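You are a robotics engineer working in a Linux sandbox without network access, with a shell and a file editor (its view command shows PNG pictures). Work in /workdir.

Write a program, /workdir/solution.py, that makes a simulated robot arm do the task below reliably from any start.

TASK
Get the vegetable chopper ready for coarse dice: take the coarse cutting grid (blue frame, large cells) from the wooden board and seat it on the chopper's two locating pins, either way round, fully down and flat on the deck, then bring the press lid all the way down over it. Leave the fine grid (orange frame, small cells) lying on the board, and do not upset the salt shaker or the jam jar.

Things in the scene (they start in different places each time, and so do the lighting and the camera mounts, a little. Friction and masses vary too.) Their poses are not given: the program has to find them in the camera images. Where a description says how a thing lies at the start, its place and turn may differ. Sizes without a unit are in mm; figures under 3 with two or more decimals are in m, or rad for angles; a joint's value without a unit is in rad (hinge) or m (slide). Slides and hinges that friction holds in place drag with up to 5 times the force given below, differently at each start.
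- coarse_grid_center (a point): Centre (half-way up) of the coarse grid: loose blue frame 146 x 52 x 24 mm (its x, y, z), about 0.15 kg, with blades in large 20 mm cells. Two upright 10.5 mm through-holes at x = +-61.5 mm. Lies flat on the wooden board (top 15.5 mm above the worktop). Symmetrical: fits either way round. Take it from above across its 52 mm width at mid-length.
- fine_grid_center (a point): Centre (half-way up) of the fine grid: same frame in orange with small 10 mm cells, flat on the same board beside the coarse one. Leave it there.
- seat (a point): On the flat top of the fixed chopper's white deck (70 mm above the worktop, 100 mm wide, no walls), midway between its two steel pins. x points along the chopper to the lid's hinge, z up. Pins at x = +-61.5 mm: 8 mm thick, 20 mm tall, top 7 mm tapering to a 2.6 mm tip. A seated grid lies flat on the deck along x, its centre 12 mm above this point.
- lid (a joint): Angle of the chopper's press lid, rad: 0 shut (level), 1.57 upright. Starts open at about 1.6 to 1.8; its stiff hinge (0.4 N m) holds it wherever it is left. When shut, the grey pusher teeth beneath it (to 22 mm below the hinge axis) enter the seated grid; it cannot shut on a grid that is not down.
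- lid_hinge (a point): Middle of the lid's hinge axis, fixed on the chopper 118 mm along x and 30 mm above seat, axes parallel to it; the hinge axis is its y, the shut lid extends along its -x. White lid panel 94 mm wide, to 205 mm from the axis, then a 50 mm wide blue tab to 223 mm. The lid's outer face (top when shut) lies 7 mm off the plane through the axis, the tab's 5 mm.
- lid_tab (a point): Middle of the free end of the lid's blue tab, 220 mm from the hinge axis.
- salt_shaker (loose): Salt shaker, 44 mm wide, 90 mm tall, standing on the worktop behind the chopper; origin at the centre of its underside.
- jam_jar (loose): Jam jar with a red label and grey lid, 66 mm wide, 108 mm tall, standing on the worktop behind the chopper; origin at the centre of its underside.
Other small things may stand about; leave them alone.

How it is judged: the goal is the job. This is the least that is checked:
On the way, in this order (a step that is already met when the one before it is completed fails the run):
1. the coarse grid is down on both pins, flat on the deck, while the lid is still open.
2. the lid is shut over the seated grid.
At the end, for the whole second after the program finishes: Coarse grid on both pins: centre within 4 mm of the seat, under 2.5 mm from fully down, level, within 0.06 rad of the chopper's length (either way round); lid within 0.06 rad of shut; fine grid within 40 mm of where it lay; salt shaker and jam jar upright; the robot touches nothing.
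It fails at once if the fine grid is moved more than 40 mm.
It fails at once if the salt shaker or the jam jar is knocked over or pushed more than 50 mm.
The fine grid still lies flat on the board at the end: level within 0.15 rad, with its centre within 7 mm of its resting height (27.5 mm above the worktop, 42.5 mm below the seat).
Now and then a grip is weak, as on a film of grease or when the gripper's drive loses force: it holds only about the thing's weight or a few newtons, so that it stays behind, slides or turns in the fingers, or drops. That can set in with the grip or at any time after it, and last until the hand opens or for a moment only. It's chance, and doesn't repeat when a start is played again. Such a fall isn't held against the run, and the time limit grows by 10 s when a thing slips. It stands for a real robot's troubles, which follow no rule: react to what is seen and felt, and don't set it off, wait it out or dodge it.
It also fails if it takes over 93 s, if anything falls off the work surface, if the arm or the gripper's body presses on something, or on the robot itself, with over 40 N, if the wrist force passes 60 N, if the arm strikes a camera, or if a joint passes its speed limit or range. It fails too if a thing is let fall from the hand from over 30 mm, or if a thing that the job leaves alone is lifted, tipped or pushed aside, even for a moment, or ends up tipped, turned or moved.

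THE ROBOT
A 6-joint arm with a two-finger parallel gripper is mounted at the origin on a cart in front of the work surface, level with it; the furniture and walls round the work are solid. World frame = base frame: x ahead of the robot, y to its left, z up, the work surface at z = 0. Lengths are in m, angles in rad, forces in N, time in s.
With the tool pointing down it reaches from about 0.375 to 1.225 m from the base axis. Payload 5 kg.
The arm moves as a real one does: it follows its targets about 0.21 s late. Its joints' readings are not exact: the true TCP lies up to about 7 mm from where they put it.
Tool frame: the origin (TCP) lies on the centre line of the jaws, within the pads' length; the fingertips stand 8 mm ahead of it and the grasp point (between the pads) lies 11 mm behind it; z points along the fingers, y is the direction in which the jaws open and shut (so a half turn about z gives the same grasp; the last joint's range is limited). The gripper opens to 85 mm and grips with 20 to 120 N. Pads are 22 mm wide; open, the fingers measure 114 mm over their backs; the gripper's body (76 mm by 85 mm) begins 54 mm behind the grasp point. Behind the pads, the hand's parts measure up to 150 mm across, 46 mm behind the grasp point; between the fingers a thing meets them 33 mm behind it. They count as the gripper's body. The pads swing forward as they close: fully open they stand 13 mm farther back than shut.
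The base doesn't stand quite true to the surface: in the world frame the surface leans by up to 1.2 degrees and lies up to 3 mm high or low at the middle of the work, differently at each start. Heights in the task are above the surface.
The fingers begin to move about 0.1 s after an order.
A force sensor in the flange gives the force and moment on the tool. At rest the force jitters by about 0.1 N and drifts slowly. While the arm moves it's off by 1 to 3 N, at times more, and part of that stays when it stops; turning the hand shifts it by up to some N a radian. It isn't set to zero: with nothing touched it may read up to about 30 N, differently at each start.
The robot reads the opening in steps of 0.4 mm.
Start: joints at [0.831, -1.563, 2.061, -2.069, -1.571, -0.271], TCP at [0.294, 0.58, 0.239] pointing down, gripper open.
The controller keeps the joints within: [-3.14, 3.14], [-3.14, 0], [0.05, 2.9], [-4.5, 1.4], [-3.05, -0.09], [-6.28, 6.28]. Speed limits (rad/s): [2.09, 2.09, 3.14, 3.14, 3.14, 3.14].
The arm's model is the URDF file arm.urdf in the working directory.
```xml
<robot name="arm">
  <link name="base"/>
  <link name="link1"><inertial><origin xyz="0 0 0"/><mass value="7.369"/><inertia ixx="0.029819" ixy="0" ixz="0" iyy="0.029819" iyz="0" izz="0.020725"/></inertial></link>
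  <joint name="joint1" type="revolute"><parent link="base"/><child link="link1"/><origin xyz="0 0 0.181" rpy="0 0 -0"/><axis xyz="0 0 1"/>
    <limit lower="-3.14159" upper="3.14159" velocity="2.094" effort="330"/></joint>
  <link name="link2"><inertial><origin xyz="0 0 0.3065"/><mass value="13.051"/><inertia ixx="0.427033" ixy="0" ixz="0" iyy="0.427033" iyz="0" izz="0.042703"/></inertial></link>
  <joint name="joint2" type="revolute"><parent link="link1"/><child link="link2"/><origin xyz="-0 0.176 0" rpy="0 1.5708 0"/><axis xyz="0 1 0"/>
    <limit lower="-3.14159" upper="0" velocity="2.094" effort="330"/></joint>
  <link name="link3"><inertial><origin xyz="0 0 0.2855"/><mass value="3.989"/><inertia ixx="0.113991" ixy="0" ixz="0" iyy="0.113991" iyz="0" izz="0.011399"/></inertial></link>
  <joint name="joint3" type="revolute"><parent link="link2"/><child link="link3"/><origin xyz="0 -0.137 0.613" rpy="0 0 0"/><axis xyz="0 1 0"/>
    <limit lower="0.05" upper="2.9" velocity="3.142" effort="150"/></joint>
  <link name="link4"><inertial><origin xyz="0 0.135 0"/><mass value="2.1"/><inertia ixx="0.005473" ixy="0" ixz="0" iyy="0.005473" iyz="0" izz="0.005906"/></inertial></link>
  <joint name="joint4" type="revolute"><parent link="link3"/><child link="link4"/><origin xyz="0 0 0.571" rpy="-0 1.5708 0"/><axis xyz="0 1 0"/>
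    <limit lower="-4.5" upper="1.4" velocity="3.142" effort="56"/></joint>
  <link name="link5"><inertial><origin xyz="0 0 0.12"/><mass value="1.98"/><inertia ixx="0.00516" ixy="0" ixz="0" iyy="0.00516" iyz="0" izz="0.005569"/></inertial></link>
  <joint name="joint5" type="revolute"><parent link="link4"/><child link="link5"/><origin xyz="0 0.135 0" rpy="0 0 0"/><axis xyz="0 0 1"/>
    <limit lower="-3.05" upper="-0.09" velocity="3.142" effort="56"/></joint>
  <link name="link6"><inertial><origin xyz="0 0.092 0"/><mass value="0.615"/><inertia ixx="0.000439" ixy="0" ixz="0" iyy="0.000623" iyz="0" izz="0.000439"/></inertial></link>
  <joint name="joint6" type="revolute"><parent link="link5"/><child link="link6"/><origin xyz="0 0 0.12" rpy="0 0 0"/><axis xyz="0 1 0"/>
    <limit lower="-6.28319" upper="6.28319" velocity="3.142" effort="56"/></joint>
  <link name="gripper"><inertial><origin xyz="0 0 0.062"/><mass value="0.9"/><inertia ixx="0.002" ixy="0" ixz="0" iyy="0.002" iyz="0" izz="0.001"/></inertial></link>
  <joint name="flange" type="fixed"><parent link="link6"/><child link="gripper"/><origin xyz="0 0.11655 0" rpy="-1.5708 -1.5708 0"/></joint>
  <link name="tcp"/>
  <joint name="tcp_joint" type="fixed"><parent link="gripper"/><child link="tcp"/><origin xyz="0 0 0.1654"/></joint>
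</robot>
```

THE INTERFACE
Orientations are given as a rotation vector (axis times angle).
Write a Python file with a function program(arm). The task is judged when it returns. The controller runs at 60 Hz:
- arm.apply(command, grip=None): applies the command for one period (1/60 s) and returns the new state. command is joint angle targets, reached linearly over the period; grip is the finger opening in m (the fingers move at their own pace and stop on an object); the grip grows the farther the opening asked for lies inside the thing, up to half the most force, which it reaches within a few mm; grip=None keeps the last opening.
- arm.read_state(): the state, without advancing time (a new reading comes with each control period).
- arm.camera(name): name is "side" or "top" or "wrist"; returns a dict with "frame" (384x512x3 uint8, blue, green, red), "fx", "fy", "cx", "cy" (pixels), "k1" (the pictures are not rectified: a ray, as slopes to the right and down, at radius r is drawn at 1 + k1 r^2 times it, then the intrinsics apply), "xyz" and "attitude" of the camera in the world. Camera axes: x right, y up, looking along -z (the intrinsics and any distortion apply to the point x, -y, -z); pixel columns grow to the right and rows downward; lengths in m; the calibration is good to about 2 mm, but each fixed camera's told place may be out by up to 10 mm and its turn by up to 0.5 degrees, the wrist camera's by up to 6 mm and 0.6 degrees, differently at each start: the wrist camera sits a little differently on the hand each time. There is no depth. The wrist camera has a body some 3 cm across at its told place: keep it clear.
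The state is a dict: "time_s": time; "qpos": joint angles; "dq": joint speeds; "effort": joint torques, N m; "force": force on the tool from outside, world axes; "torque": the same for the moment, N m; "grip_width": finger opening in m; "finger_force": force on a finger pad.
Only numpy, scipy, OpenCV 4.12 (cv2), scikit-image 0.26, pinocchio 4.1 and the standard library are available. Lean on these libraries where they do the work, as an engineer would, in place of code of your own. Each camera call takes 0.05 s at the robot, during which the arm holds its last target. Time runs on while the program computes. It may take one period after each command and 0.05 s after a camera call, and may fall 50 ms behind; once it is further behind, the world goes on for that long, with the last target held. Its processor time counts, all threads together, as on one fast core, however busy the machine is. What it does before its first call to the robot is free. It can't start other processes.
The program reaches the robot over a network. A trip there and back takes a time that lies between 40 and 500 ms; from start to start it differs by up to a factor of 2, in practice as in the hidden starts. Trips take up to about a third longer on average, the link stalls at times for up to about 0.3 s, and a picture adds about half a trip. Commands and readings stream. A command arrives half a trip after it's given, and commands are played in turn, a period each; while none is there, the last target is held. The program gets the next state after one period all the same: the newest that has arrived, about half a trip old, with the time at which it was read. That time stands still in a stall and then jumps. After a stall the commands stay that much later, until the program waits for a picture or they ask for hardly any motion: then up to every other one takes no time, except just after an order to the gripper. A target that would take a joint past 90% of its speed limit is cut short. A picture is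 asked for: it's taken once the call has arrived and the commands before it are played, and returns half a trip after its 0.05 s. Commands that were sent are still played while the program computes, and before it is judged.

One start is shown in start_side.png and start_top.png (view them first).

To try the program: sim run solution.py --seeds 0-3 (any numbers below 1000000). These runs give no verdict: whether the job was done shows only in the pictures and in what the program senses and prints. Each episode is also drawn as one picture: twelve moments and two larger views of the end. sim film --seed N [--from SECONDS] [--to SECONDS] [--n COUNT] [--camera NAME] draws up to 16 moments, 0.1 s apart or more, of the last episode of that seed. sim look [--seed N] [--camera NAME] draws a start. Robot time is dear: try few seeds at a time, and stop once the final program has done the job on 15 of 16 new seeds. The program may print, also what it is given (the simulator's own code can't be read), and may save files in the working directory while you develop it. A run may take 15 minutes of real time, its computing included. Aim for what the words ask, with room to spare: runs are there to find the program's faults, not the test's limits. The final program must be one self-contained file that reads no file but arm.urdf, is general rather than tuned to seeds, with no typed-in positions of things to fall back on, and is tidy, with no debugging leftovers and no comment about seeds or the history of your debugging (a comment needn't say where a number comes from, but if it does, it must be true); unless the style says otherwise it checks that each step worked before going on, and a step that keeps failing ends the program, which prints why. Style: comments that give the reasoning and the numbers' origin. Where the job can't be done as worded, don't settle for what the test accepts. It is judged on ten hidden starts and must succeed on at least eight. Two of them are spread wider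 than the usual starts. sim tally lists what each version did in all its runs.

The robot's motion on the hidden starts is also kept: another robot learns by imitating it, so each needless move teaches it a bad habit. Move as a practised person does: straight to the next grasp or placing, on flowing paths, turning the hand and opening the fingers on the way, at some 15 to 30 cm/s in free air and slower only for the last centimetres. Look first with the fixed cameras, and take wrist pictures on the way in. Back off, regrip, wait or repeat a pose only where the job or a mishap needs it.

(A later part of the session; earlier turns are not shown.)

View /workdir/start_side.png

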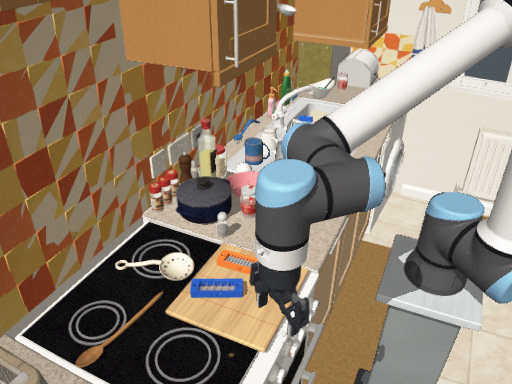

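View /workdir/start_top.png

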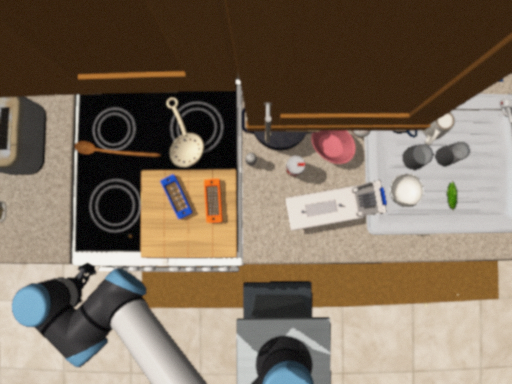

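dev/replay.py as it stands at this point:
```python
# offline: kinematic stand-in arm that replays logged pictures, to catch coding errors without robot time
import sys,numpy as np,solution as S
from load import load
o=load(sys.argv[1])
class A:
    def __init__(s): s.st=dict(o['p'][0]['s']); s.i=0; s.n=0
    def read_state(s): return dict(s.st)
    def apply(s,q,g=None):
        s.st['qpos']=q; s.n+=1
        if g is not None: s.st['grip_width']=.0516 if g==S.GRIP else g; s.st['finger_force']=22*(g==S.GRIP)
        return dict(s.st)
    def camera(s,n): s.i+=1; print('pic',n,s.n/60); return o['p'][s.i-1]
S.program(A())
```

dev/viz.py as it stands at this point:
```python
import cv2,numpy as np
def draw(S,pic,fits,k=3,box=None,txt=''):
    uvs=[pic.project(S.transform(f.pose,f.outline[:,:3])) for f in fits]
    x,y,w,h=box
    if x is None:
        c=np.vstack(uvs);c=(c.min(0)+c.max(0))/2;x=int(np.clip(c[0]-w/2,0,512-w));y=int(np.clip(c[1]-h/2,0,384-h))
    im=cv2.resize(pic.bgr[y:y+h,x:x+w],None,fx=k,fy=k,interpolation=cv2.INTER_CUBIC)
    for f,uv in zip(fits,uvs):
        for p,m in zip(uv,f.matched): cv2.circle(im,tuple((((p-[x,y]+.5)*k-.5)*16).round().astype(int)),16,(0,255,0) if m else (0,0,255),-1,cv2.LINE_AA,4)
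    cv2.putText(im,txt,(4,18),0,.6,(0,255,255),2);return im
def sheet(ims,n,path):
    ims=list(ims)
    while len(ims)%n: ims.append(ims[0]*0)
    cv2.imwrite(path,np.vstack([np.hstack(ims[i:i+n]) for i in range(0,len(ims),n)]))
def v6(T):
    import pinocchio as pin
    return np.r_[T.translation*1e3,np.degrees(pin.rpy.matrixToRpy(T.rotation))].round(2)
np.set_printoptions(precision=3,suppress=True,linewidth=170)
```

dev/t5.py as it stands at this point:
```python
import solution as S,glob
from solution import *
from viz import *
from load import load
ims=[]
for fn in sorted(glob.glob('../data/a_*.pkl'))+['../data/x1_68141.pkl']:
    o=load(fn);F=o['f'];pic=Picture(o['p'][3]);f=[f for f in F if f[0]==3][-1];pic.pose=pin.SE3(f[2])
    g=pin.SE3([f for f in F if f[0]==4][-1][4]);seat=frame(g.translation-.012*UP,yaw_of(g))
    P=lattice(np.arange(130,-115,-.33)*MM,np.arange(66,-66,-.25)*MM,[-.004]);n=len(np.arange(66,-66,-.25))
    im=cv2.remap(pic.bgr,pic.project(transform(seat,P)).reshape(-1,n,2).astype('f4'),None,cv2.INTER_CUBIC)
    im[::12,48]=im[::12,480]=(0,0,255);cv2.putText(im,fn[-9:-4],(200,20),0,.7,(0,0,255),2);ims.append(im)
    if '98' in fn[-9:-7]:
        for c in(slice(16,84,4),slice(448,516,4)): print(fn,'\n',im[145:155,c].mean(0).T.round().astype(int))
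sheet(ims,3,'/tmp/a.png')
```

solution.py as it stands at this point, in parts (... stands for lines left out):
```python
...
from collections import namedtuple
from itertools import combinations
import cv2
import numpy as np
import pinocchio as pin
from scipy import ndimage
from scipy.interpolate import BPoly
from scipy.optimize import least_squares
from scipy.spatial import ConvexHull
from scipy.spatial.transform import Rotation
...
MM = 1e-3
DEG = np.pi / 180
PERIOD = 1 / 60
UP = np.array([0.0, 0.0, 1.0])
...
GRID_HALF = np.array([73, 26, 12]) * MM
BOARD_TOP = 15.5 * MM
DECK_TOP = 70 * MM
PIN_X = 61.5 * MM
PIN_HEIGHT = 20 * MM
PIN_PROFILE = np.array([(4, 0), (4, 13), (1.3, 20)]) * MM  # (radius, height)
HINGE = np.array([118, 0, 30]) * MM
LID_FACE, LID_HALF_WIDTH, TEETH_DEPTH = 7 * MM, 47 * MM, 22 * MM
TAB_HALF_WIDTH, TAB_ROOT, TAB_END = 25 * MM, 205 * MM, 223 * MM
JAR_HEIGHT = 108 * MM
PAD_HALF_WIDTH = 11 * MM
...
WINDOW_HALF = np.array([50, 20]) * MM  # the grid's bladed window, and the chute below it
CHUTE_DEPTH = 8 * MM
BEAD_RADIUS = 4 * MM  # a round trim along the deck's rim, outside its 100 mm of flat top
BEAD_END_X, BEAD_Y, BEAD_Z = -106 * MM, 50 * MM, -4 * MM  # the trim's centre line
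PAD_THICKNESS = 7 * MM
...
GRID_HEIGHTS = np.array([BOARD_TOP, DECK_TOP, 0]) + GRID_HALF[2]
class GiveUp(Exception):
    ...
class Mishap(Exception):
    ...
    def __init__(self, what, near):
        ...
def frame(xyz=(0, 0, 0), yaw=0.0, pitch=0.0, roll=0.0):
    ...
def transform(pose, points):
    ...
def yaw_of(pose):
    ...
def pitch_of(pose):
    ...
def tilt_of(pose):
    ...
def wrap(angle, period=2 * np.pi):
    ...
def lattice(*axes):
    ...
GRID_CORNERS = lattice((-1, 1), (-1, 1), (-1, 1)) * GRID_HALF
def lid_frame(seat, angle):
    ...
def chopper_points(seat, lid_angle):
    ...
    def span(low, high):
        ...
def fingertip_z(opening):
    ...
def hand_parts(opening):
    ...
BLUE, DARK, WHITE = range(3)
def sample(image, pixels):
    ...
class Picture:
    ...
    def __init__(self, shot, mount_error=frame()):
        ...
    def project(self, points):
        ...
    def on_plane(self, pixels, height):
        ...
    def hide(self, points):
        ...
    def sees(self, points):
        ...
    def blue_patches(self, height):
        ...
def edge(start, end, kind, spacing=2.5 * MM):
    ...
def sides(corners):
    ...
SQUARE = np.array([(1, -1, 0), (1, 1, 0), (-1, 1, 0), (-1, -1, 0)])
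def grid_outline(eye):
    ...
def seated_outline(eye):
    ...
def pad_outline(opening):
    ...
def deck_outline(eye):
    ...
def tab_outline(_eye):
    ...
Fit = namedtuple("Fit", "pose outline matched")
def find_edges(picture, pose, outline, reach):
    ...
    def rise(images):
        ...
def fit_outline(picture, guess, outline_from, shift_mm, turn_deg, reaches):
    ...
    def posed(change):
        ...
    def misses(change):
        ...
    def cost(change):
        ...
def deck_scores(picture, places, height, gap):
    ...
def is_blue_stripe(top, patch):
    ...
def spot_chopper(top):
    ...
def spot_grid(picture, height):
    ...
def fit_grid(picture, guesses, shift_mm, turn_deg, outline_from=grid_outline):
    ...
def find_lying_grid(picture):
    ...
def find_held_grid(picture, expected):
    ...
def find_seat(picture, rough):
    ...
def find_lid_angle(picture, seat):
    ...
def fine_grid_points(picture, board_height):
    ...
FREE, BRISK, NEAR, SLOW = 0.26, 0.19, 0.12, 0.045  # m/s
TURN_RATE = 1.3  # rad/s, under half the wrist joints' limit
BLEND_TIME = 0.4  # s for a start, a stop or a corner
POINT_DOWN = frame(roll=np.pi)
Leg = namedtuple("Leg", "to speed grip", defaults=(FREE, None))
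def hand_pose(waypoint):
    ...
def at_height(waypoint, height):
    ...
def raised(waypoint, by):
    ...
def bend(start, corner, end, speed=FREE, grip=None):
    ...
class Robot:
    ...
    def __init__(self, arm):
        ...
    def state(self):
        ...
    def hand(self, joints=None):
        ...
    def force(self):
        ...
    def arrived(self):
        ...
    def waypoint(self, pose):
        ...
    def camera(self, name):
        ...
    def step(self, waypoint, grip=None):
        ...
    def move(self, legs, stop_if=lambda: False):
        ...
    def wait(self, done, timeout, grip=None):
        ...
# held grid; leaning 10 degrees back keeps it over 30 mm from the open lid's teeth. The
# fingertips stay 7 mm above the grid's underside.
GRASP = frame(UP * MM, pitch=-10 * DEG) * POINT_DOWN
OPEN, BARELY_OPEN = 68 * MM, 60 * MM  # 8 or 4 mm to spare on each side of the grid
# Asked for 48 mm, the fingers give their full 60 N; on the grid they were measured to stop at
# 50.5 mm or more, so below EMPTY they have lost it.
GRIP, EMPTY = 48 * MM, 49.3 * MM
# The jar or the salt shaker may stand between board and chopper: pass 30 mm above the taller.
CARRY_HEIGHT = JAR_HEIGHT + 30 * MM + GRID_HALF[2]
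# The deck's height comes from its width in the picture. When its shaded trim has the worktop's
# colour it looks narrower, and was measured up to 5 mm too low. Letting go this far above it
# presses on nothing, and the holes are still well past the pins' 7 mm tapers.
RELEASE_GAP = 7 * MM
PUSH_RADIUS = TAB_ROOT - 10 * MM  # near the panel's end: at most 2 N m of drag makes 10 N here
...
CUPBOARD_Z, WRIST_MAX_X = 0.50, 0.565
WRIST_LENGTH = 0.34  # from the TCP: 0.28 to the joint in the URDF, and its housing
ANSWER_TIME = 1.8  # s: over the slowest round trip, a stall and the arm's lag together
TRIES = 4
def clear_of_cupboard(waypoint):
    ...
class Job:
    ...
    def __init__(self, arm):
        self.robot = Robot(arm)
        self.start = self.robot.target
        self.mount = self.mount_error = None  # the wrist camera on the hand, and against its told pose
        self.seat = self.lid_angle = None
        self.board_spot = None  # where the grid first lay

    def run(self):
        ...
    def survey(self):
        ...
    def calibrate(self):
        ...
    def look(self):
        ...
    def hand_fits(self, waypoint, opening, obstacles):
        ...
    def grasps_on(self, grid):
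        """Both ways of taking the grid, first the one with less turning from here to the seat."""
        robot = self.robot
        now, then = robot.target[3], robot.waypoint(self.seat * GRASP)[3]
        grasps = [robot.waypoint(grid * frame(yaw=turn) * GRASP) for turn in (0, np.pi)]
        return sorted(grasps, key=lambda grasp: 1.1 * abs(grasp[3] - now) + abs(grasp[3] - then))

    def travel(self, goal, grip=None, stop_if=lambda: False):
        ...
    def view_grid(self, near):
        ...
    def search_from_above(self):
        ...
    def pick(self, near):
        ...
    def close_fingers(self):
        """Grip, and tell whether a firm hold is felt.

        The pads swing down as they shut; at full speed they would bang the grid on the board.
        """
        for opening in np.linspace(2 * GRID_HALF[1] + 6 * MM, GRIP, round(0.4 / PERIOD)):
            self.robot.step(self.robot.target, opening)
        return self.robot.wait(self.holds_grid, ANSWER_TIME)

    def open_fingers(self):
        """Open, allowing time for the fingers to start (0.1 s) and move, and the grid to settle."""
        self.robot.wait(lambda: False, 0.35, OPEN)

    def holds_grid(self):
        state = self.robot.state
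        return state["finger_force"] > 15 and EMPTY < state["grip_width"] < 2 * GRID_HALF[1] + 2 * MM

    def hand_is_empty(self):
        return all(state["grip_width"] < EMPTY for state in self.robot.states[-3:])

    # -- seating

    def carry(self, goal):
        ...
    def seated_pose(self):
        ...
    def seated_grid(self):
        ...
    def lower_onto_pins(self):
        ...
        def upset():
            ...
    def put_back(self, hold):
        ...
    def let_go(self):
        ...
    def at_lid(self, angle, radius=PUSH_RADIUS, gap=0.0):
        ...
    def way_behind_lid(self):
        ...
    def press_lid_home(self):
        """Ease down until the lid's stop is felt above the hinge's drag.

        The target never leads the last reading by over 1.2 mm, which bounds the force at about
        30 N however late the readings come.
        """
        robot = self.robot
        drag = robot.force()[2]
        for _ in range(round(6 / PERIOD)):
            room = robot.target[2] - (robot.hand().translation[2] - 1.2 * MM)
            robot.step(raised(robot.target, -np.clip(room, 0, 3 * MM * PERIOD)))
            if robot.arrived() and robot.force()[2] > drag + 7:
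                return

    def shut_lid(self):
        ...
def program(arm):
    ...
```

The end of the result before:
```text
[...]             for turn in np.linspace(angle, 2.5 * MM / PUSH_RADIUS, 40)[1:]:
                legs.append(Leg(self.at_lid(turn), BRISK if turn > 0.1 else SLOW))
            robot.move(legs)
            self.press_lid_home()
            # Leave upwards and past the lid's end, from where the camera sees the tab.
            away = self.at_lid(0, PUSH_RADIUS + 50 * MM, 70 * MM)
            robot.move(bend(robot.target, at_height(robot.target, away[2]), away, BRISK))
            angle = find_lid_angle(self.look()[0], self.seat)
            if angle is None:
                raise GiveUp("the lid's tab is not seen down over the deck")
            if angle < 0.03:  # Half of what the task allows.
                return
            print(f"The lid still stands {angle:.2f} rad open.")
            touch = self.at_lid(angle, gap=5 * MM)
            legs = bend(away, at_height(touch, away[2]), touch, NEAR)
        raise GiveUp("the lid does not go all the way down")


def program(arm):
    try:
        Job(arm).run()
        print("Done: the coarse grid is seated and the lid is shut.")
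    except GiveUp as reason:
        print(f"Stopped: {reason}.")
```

```bash
cd /workdir; python3 - <<'E'
s=open('solution.py').read()
def rep(a,b):
    global s
    assert s.count(a)==1,(s.count(a),a); s=s.replace(a,b)
rep('''        for opening in np.linspace(2 * GRID_HALF[1] + 6 * MM, GRIP, round(0.4 / PERIOD)):
            self.robot.step(self.robot.target, opening)
        return self.robot.wait(self.holds_grid, ANSWER_TIME)
''','''        robot, width, closing_time = self.robot, 2 * GRID_HALF[1], 0.4

        def firm():
            return robot.state["finger_force"] > 15 and robot.state["grip_width"] > EMPTY

        for opening in np.linspace(width + 6 * MM, GRIP, round(closing_time / PERIOD)):
            robot.step(robot.target, opening)
        if not robot.wait(lambda: robot.state["grip_width"] < width + 2 * MM, ANSWER_TIME):
            return False
        shut_by = robot.state["time_s"] + closing_time
        robot.wait(lambda: firm() or robot.state["time_s"] > shut_by, ANSWER_TIME)
        return firm()
''')
a=s.index("    def holds_grid");b=s.index("    def hand_is_empty");s=s[:a]+s[b:]
rep('''            if robot.arrived() and robot.force()[2] > drag + 7:
''','''            # While the arm is still catching up, the reading is off by a few newtons.
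            if robot.force()[2] - drag > (7 if robot.arrived() else 14):
''')
rep('''        return sorted(grasps, key''','''        # Turning counts a little more on the way to the grid, which is the shorter move.
        return sorted(grasps, key''')
rep('''        # Turning counts a little more on the way to the grid, which is the shorter move.
''','''        # The 1.1 breaks a tie in favour of the way the hand already points.
''')
rep("# The jar or the salt shaker may stand between board and chopper: pass 30 mm above the taller.","# The jar or the salt shaker may stand between board and chopper: pass 3 cm above the taller.")
rep('''        self.mount = self.mount_error = None  # the wrist camera on the hand, and against its told pose
''','''        self.mount = None  # the wrist camera's pose in the tool frame
        self.mount_error = None  # the same pose, relative to the told one
''')
open('solution.py','w').write(s)
E
(cd dev; python3 replay.py ../data/c_45426.pkl | tail -1); sim run solution.py --seeds 100-103
cat > dev/ends.py <<'E'
import cv2,glob,sys,numpy as np
from viz import sheet
ims=[]
for s in sys.argv[1:]:
    f=cv2.imread(sorted(glob.glob(f'/workdir/pics/film_*_{s}.png'))[-1]);f=np.hstack([cv2.resize(f[225:450,600:900],(600,450)),f[675:]]);f=cv2.resize(f,None,fx=.5,fy=.5,interpolation=cv2.INTER_AREA);cv2.putText(f,s,(5,40),0,.8,(0,255,255),2);ims.append(f)
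sheet(ims,2,'/tmp/a.png')
E
```

```text
Done: the coarse grid is seated and the lid is shut.
seed 100: ran (23.32 s, 0.28 s of it while the program computed)
  peaks (forces smoothed over 0.04 s; joint_speed as a share of its limit): {'wrist_N': 27.95, 'joint_speed': 0.39}
  printed:
    Done: the coarse grid is seated and the lid is shut.
seed 101: ran (21.8 s, 0.16 s of it while the program computed)
  peaks (forces smoothed over 0.04 s; joint_speed as a share of its limit): {'wrist_N': 21.78, 'joint_speed': 0.33}
  printed:
    Done: the coarse grid is seated and the lid is shut.
seed 102: ran (21.31 s, 0.16 s of it while the program computed)
  peaks (forces smoothed over 0.04 s; joint_speed as a share of its limit): {'wrist_N': 23.77, 'joint_speed': 0.3}
  printed:
    Done: the coarse grid is seated and the lid is shut.
seed 103: ran (23.71 s, 0.14 s of it while the program computed)
  peaks (forces smoothed over 0.04 s; joint_speed as a share of its limit): {'wrist_N': 23.23, 'joint_speed': 0.41}
  printed:
    Done: the coarse grid is seated and the lid is shut.
seed 100 drawn, picture: /workdir/pics/film_25_100.png
seed 101 drawn, picture: /workdir/pics/film_25_101.png
seed 102 drawn, picture: /workdir/pics/film_25_102.png
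seed 103 drawn, picture: /workdir/pics/film_25_103.png
4 run
```

```bash
cd /workdir; sim run solution.py --seeds 104-109 | grep -v drawn
```

View /workdir/pics/film_25_103.png

```text
seed 104: ran (23.26 s, 0.3 s of it while the program computed)
  peaks (forces smoothed over 0.04 s; joint_speed as a share of its limit): {'wrist_N': 26.3, 'joint_speed': 0.33}
  printed:
    Done: the coarse grid is seated and the lid is shut.
seed 105: ran (30.07 s, 0.15 s of it while the program computed)
  peaks (forces smoothed over 0.04 s; joint_speed as a share of its limit): {'wrist_N': 28.65, 'joint_speed': 0.36}
  printed:
    Mishap: the grid slipped from the fingers.
    Done: the coarse grid is seated and the lid is shut.
seed 106: ran (23.09 s, 0.12 s of it while the program computed)
  peaks (forces smoothed over 0.04 s; joint_speed as a share of its limit): {'wrist_N': 19.85, 'joint_speed': 0.35}
  printed:
    Done: the coarse grid is seated and the lid is shut.
seed 107: ran (22.61 s, 0.15 s of it while the program computed)
  peaks (forces smoothed over 0.04 s; joint_speed as a share of its limit): {'wrist_N': 25.2, 'joint_speed': 0.35}
  printed:
    Done: the coarse grid is seated and the lid is shut.
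seed 108: ran (24.37 s, 0.12 s of it while the program computed)
  peaks (forces smoothed over 0.04 s; joint_speed as a share of its limit): {'wrist_N': 20.43, 'joint_speed': 0.33}
  printed:
    Done: the coarse grid is seated and the lid is shut.
seed 109: ran (24.11 s, 0.14 s of it while the program computed)
  peaks (forces smoothed over 0.04 s; joint_speed as a share of its limit): {'wrist_N': 22.71, 'joint_speed': 0.34}
  printed:
    Done: the coarse grid is seated and the lid is shut.
6 run
```

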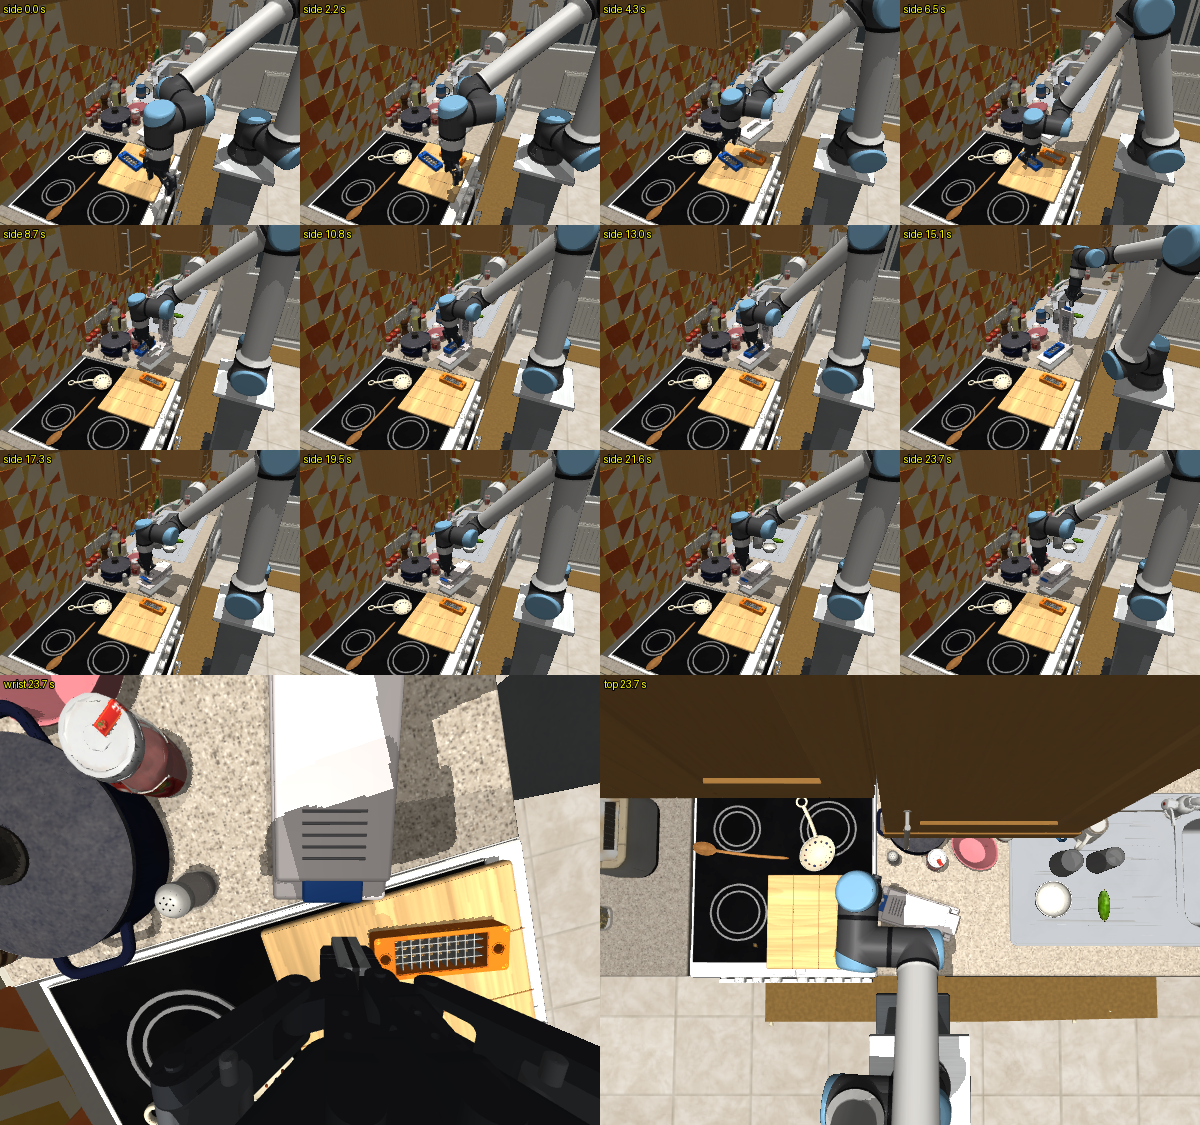

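```bash
cd /workdir; sim run solution.py --seeds 110-115 | grep -v drawn; cd dev; sed -i 's/f\[225:450,600:900\]/f[225:450,900:1200]/' ends.py; python3 ends.py $(seq 100 115); cd ..; sim tally | tail -30; ls pics/film_*_105.png
```

View /tmp/a.png

```text
seed 110: ran (21.24 s, 0.14 s of it while the program computed)
  peaks (forces smoothed over 0.04 s; joint_speed as a share of its limit): {'wrist_N': 20.06, 'joint_speed': 0.32}
  printed:
    Done: the coarse grid is seated and the lid is shut.
seed 111: ran (23.48 s, 0.13 s of it while the program computed)
  peaks (forces smoothed over 0.04 s; joint_speed as a share of its limit): {'wrist_N': 24.06, 'joint_speed': 0.33}
  printed:
    Done: the coarse grid is seated and the lid is shut.
seed 112: ran (21.7 s, 0.16 s of it while the program computed)
  peaks (forces smoothed over 0.04 s; joint_speed as a share of its limit): {'wrist_N': 23.59, 'joint_speed': 0.33}
  printed:
    Done: the coarse grid is seated and the lid is shut.
seed 113: ran (22.52 s, 0.2 s of it while the program computed)
  peaks (forces smoothed over 0.04 s; joint_speed as a share of its limit): {'wrist_N': 24.69, 'joint_speed': 0.31}
  printed:
    Done: the coarse grid is seated and the lid is shut.
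seed 114: ran (20.82 s, 0.12 s of it while the program computed)
  peaks (forces smoothed over 0.04 s; joint_speed as a share of its limit): {'wrist_N': 19.59, 'joint_speed': 0.36}
  printed:
    Done: the coarse grid is seated and the lid is shut.
seed 115: ran (21.55 s, 0.19 s of it while the program computed)
  peaks (forces smoothed over 0.04 s; joint_speed as a share of its limit): {'wrist_N': 28.69, 'joint_speed': 0.33}
  printed:
    Done: the coarse grid is seated and the lid is shut.
6 run
versions 1-1: 1 runs
version 2, dev/p1.py: 1 runs, on seeds 0; peak wrist force 40 N, highest fall 0 mm, largest shift of a thing to be left alone 0 mm
version 3, dev/p1.py: 1 runs, on seeds 0; peak wrist force 60 N, highest fall 0 mm, largest shift of a thing to be left alone 0 mm
version 4, dev/p2.py: 1 runs, on seeds 0; peak wrist force 12 N, highest fall 0 mm, largest shift of a thing to be left alone 0 mm
version 5, dev/run.py: 1 runs, on seeds 0; peak wrist force 1 N, highest fall 0 mm, largest shift of a thing to be left alone 0 mm
version 6, dev/run.py: 1 runs, on seeds 0; peak wrist force 27 N, highest fall 0 mm, largest shift of a thing to be left alone 0 mm
version 7, dev/run.py: 5 runs, on seeds 15,20,23,25,36; peak wrist force 61 N, highest fall 0 mm, largest shift of a thing to be left alone 0 mm
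version 8, dev/run.py: 4 runs, on seeds 15,24,28,36; peak wrist force 29 N, highest fall 4 mm, largest shift of a thing to be left alone 0 mm
version 9, dev/run.py: 1 runs, on seeds 13; peak wrist force 28 N, highest fall 3 mm, largest shift of a thing to be left alone 0 mm
version 10, dev/run.py: 1 runs, on seeds 4; peak wrist force 28 N, highest fall 45 mm, largest shift of a thing to be left alone 0 mm
version 11, dev/run.py: 1 runs, on seeds 17; peak wrist force 22 N, highest fall 1 mm, largest shift of a thing to be left alone 0 mm
version 12, dev/run.py: 3 runs, on seeds 6,33,35; peak wrist force 30 N, highest fall 67 mm, largest shift of a thing to be left alone 0 mm
version 13, solution.py as it stands: 16 runs, on seeds 100-115; peak wrist force 29 N, highest fall 4 mm, largest shift of a thing to be left alone 0 mm
pics/film_31_105.png
```

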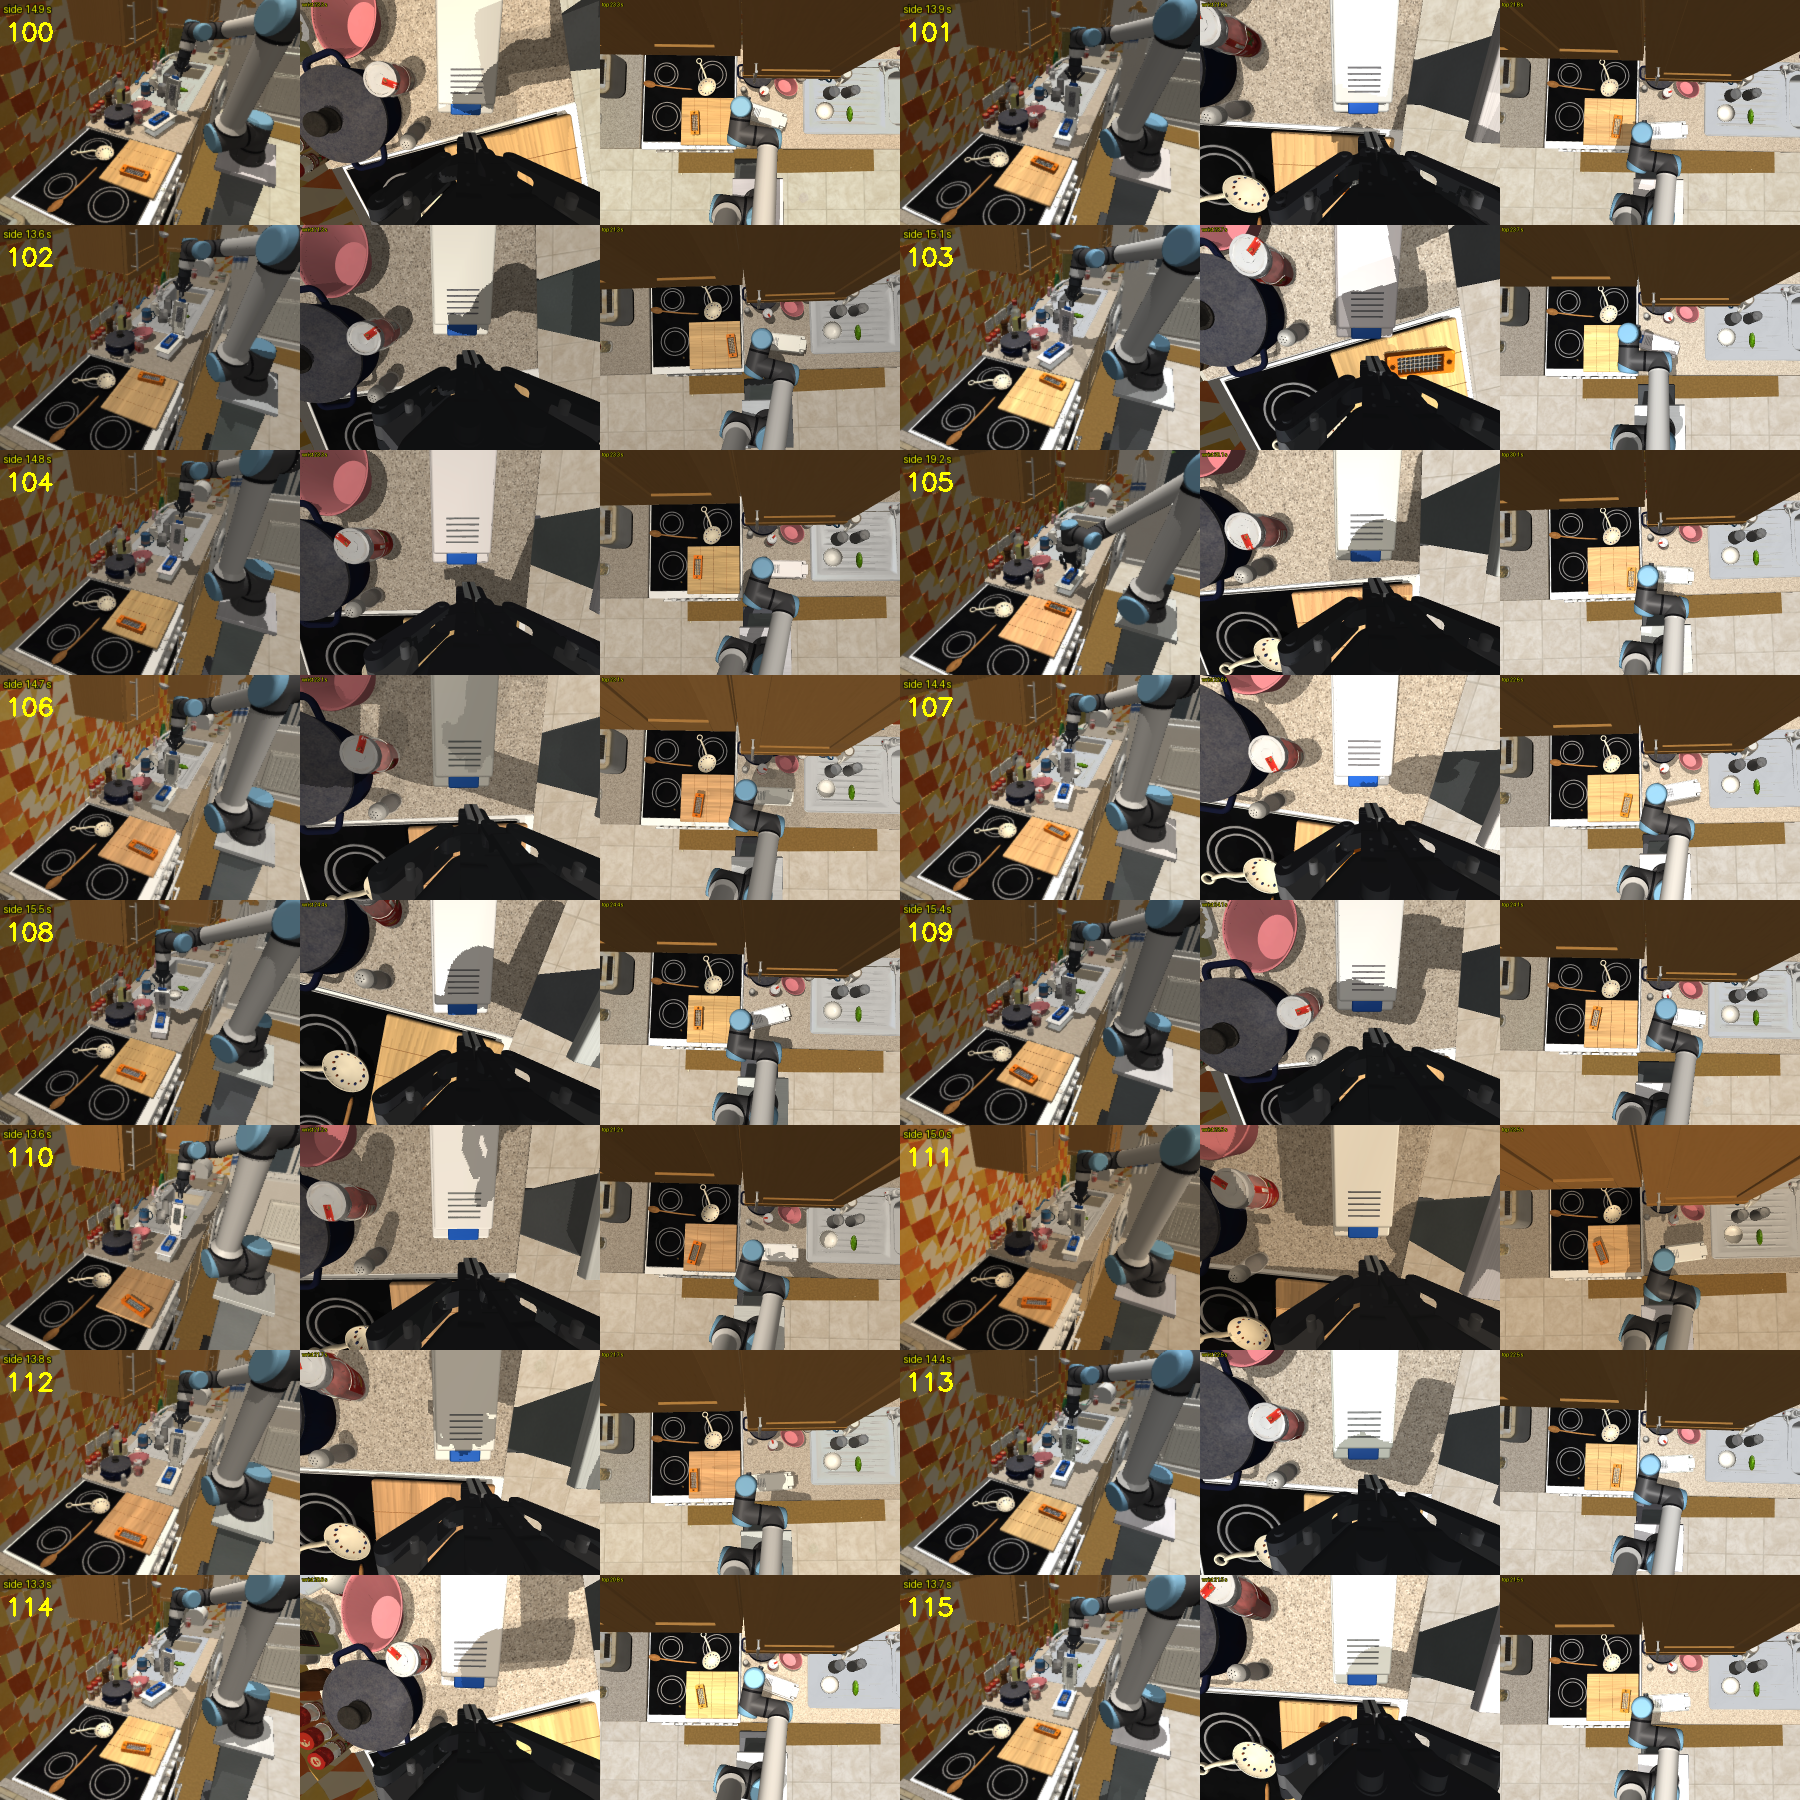

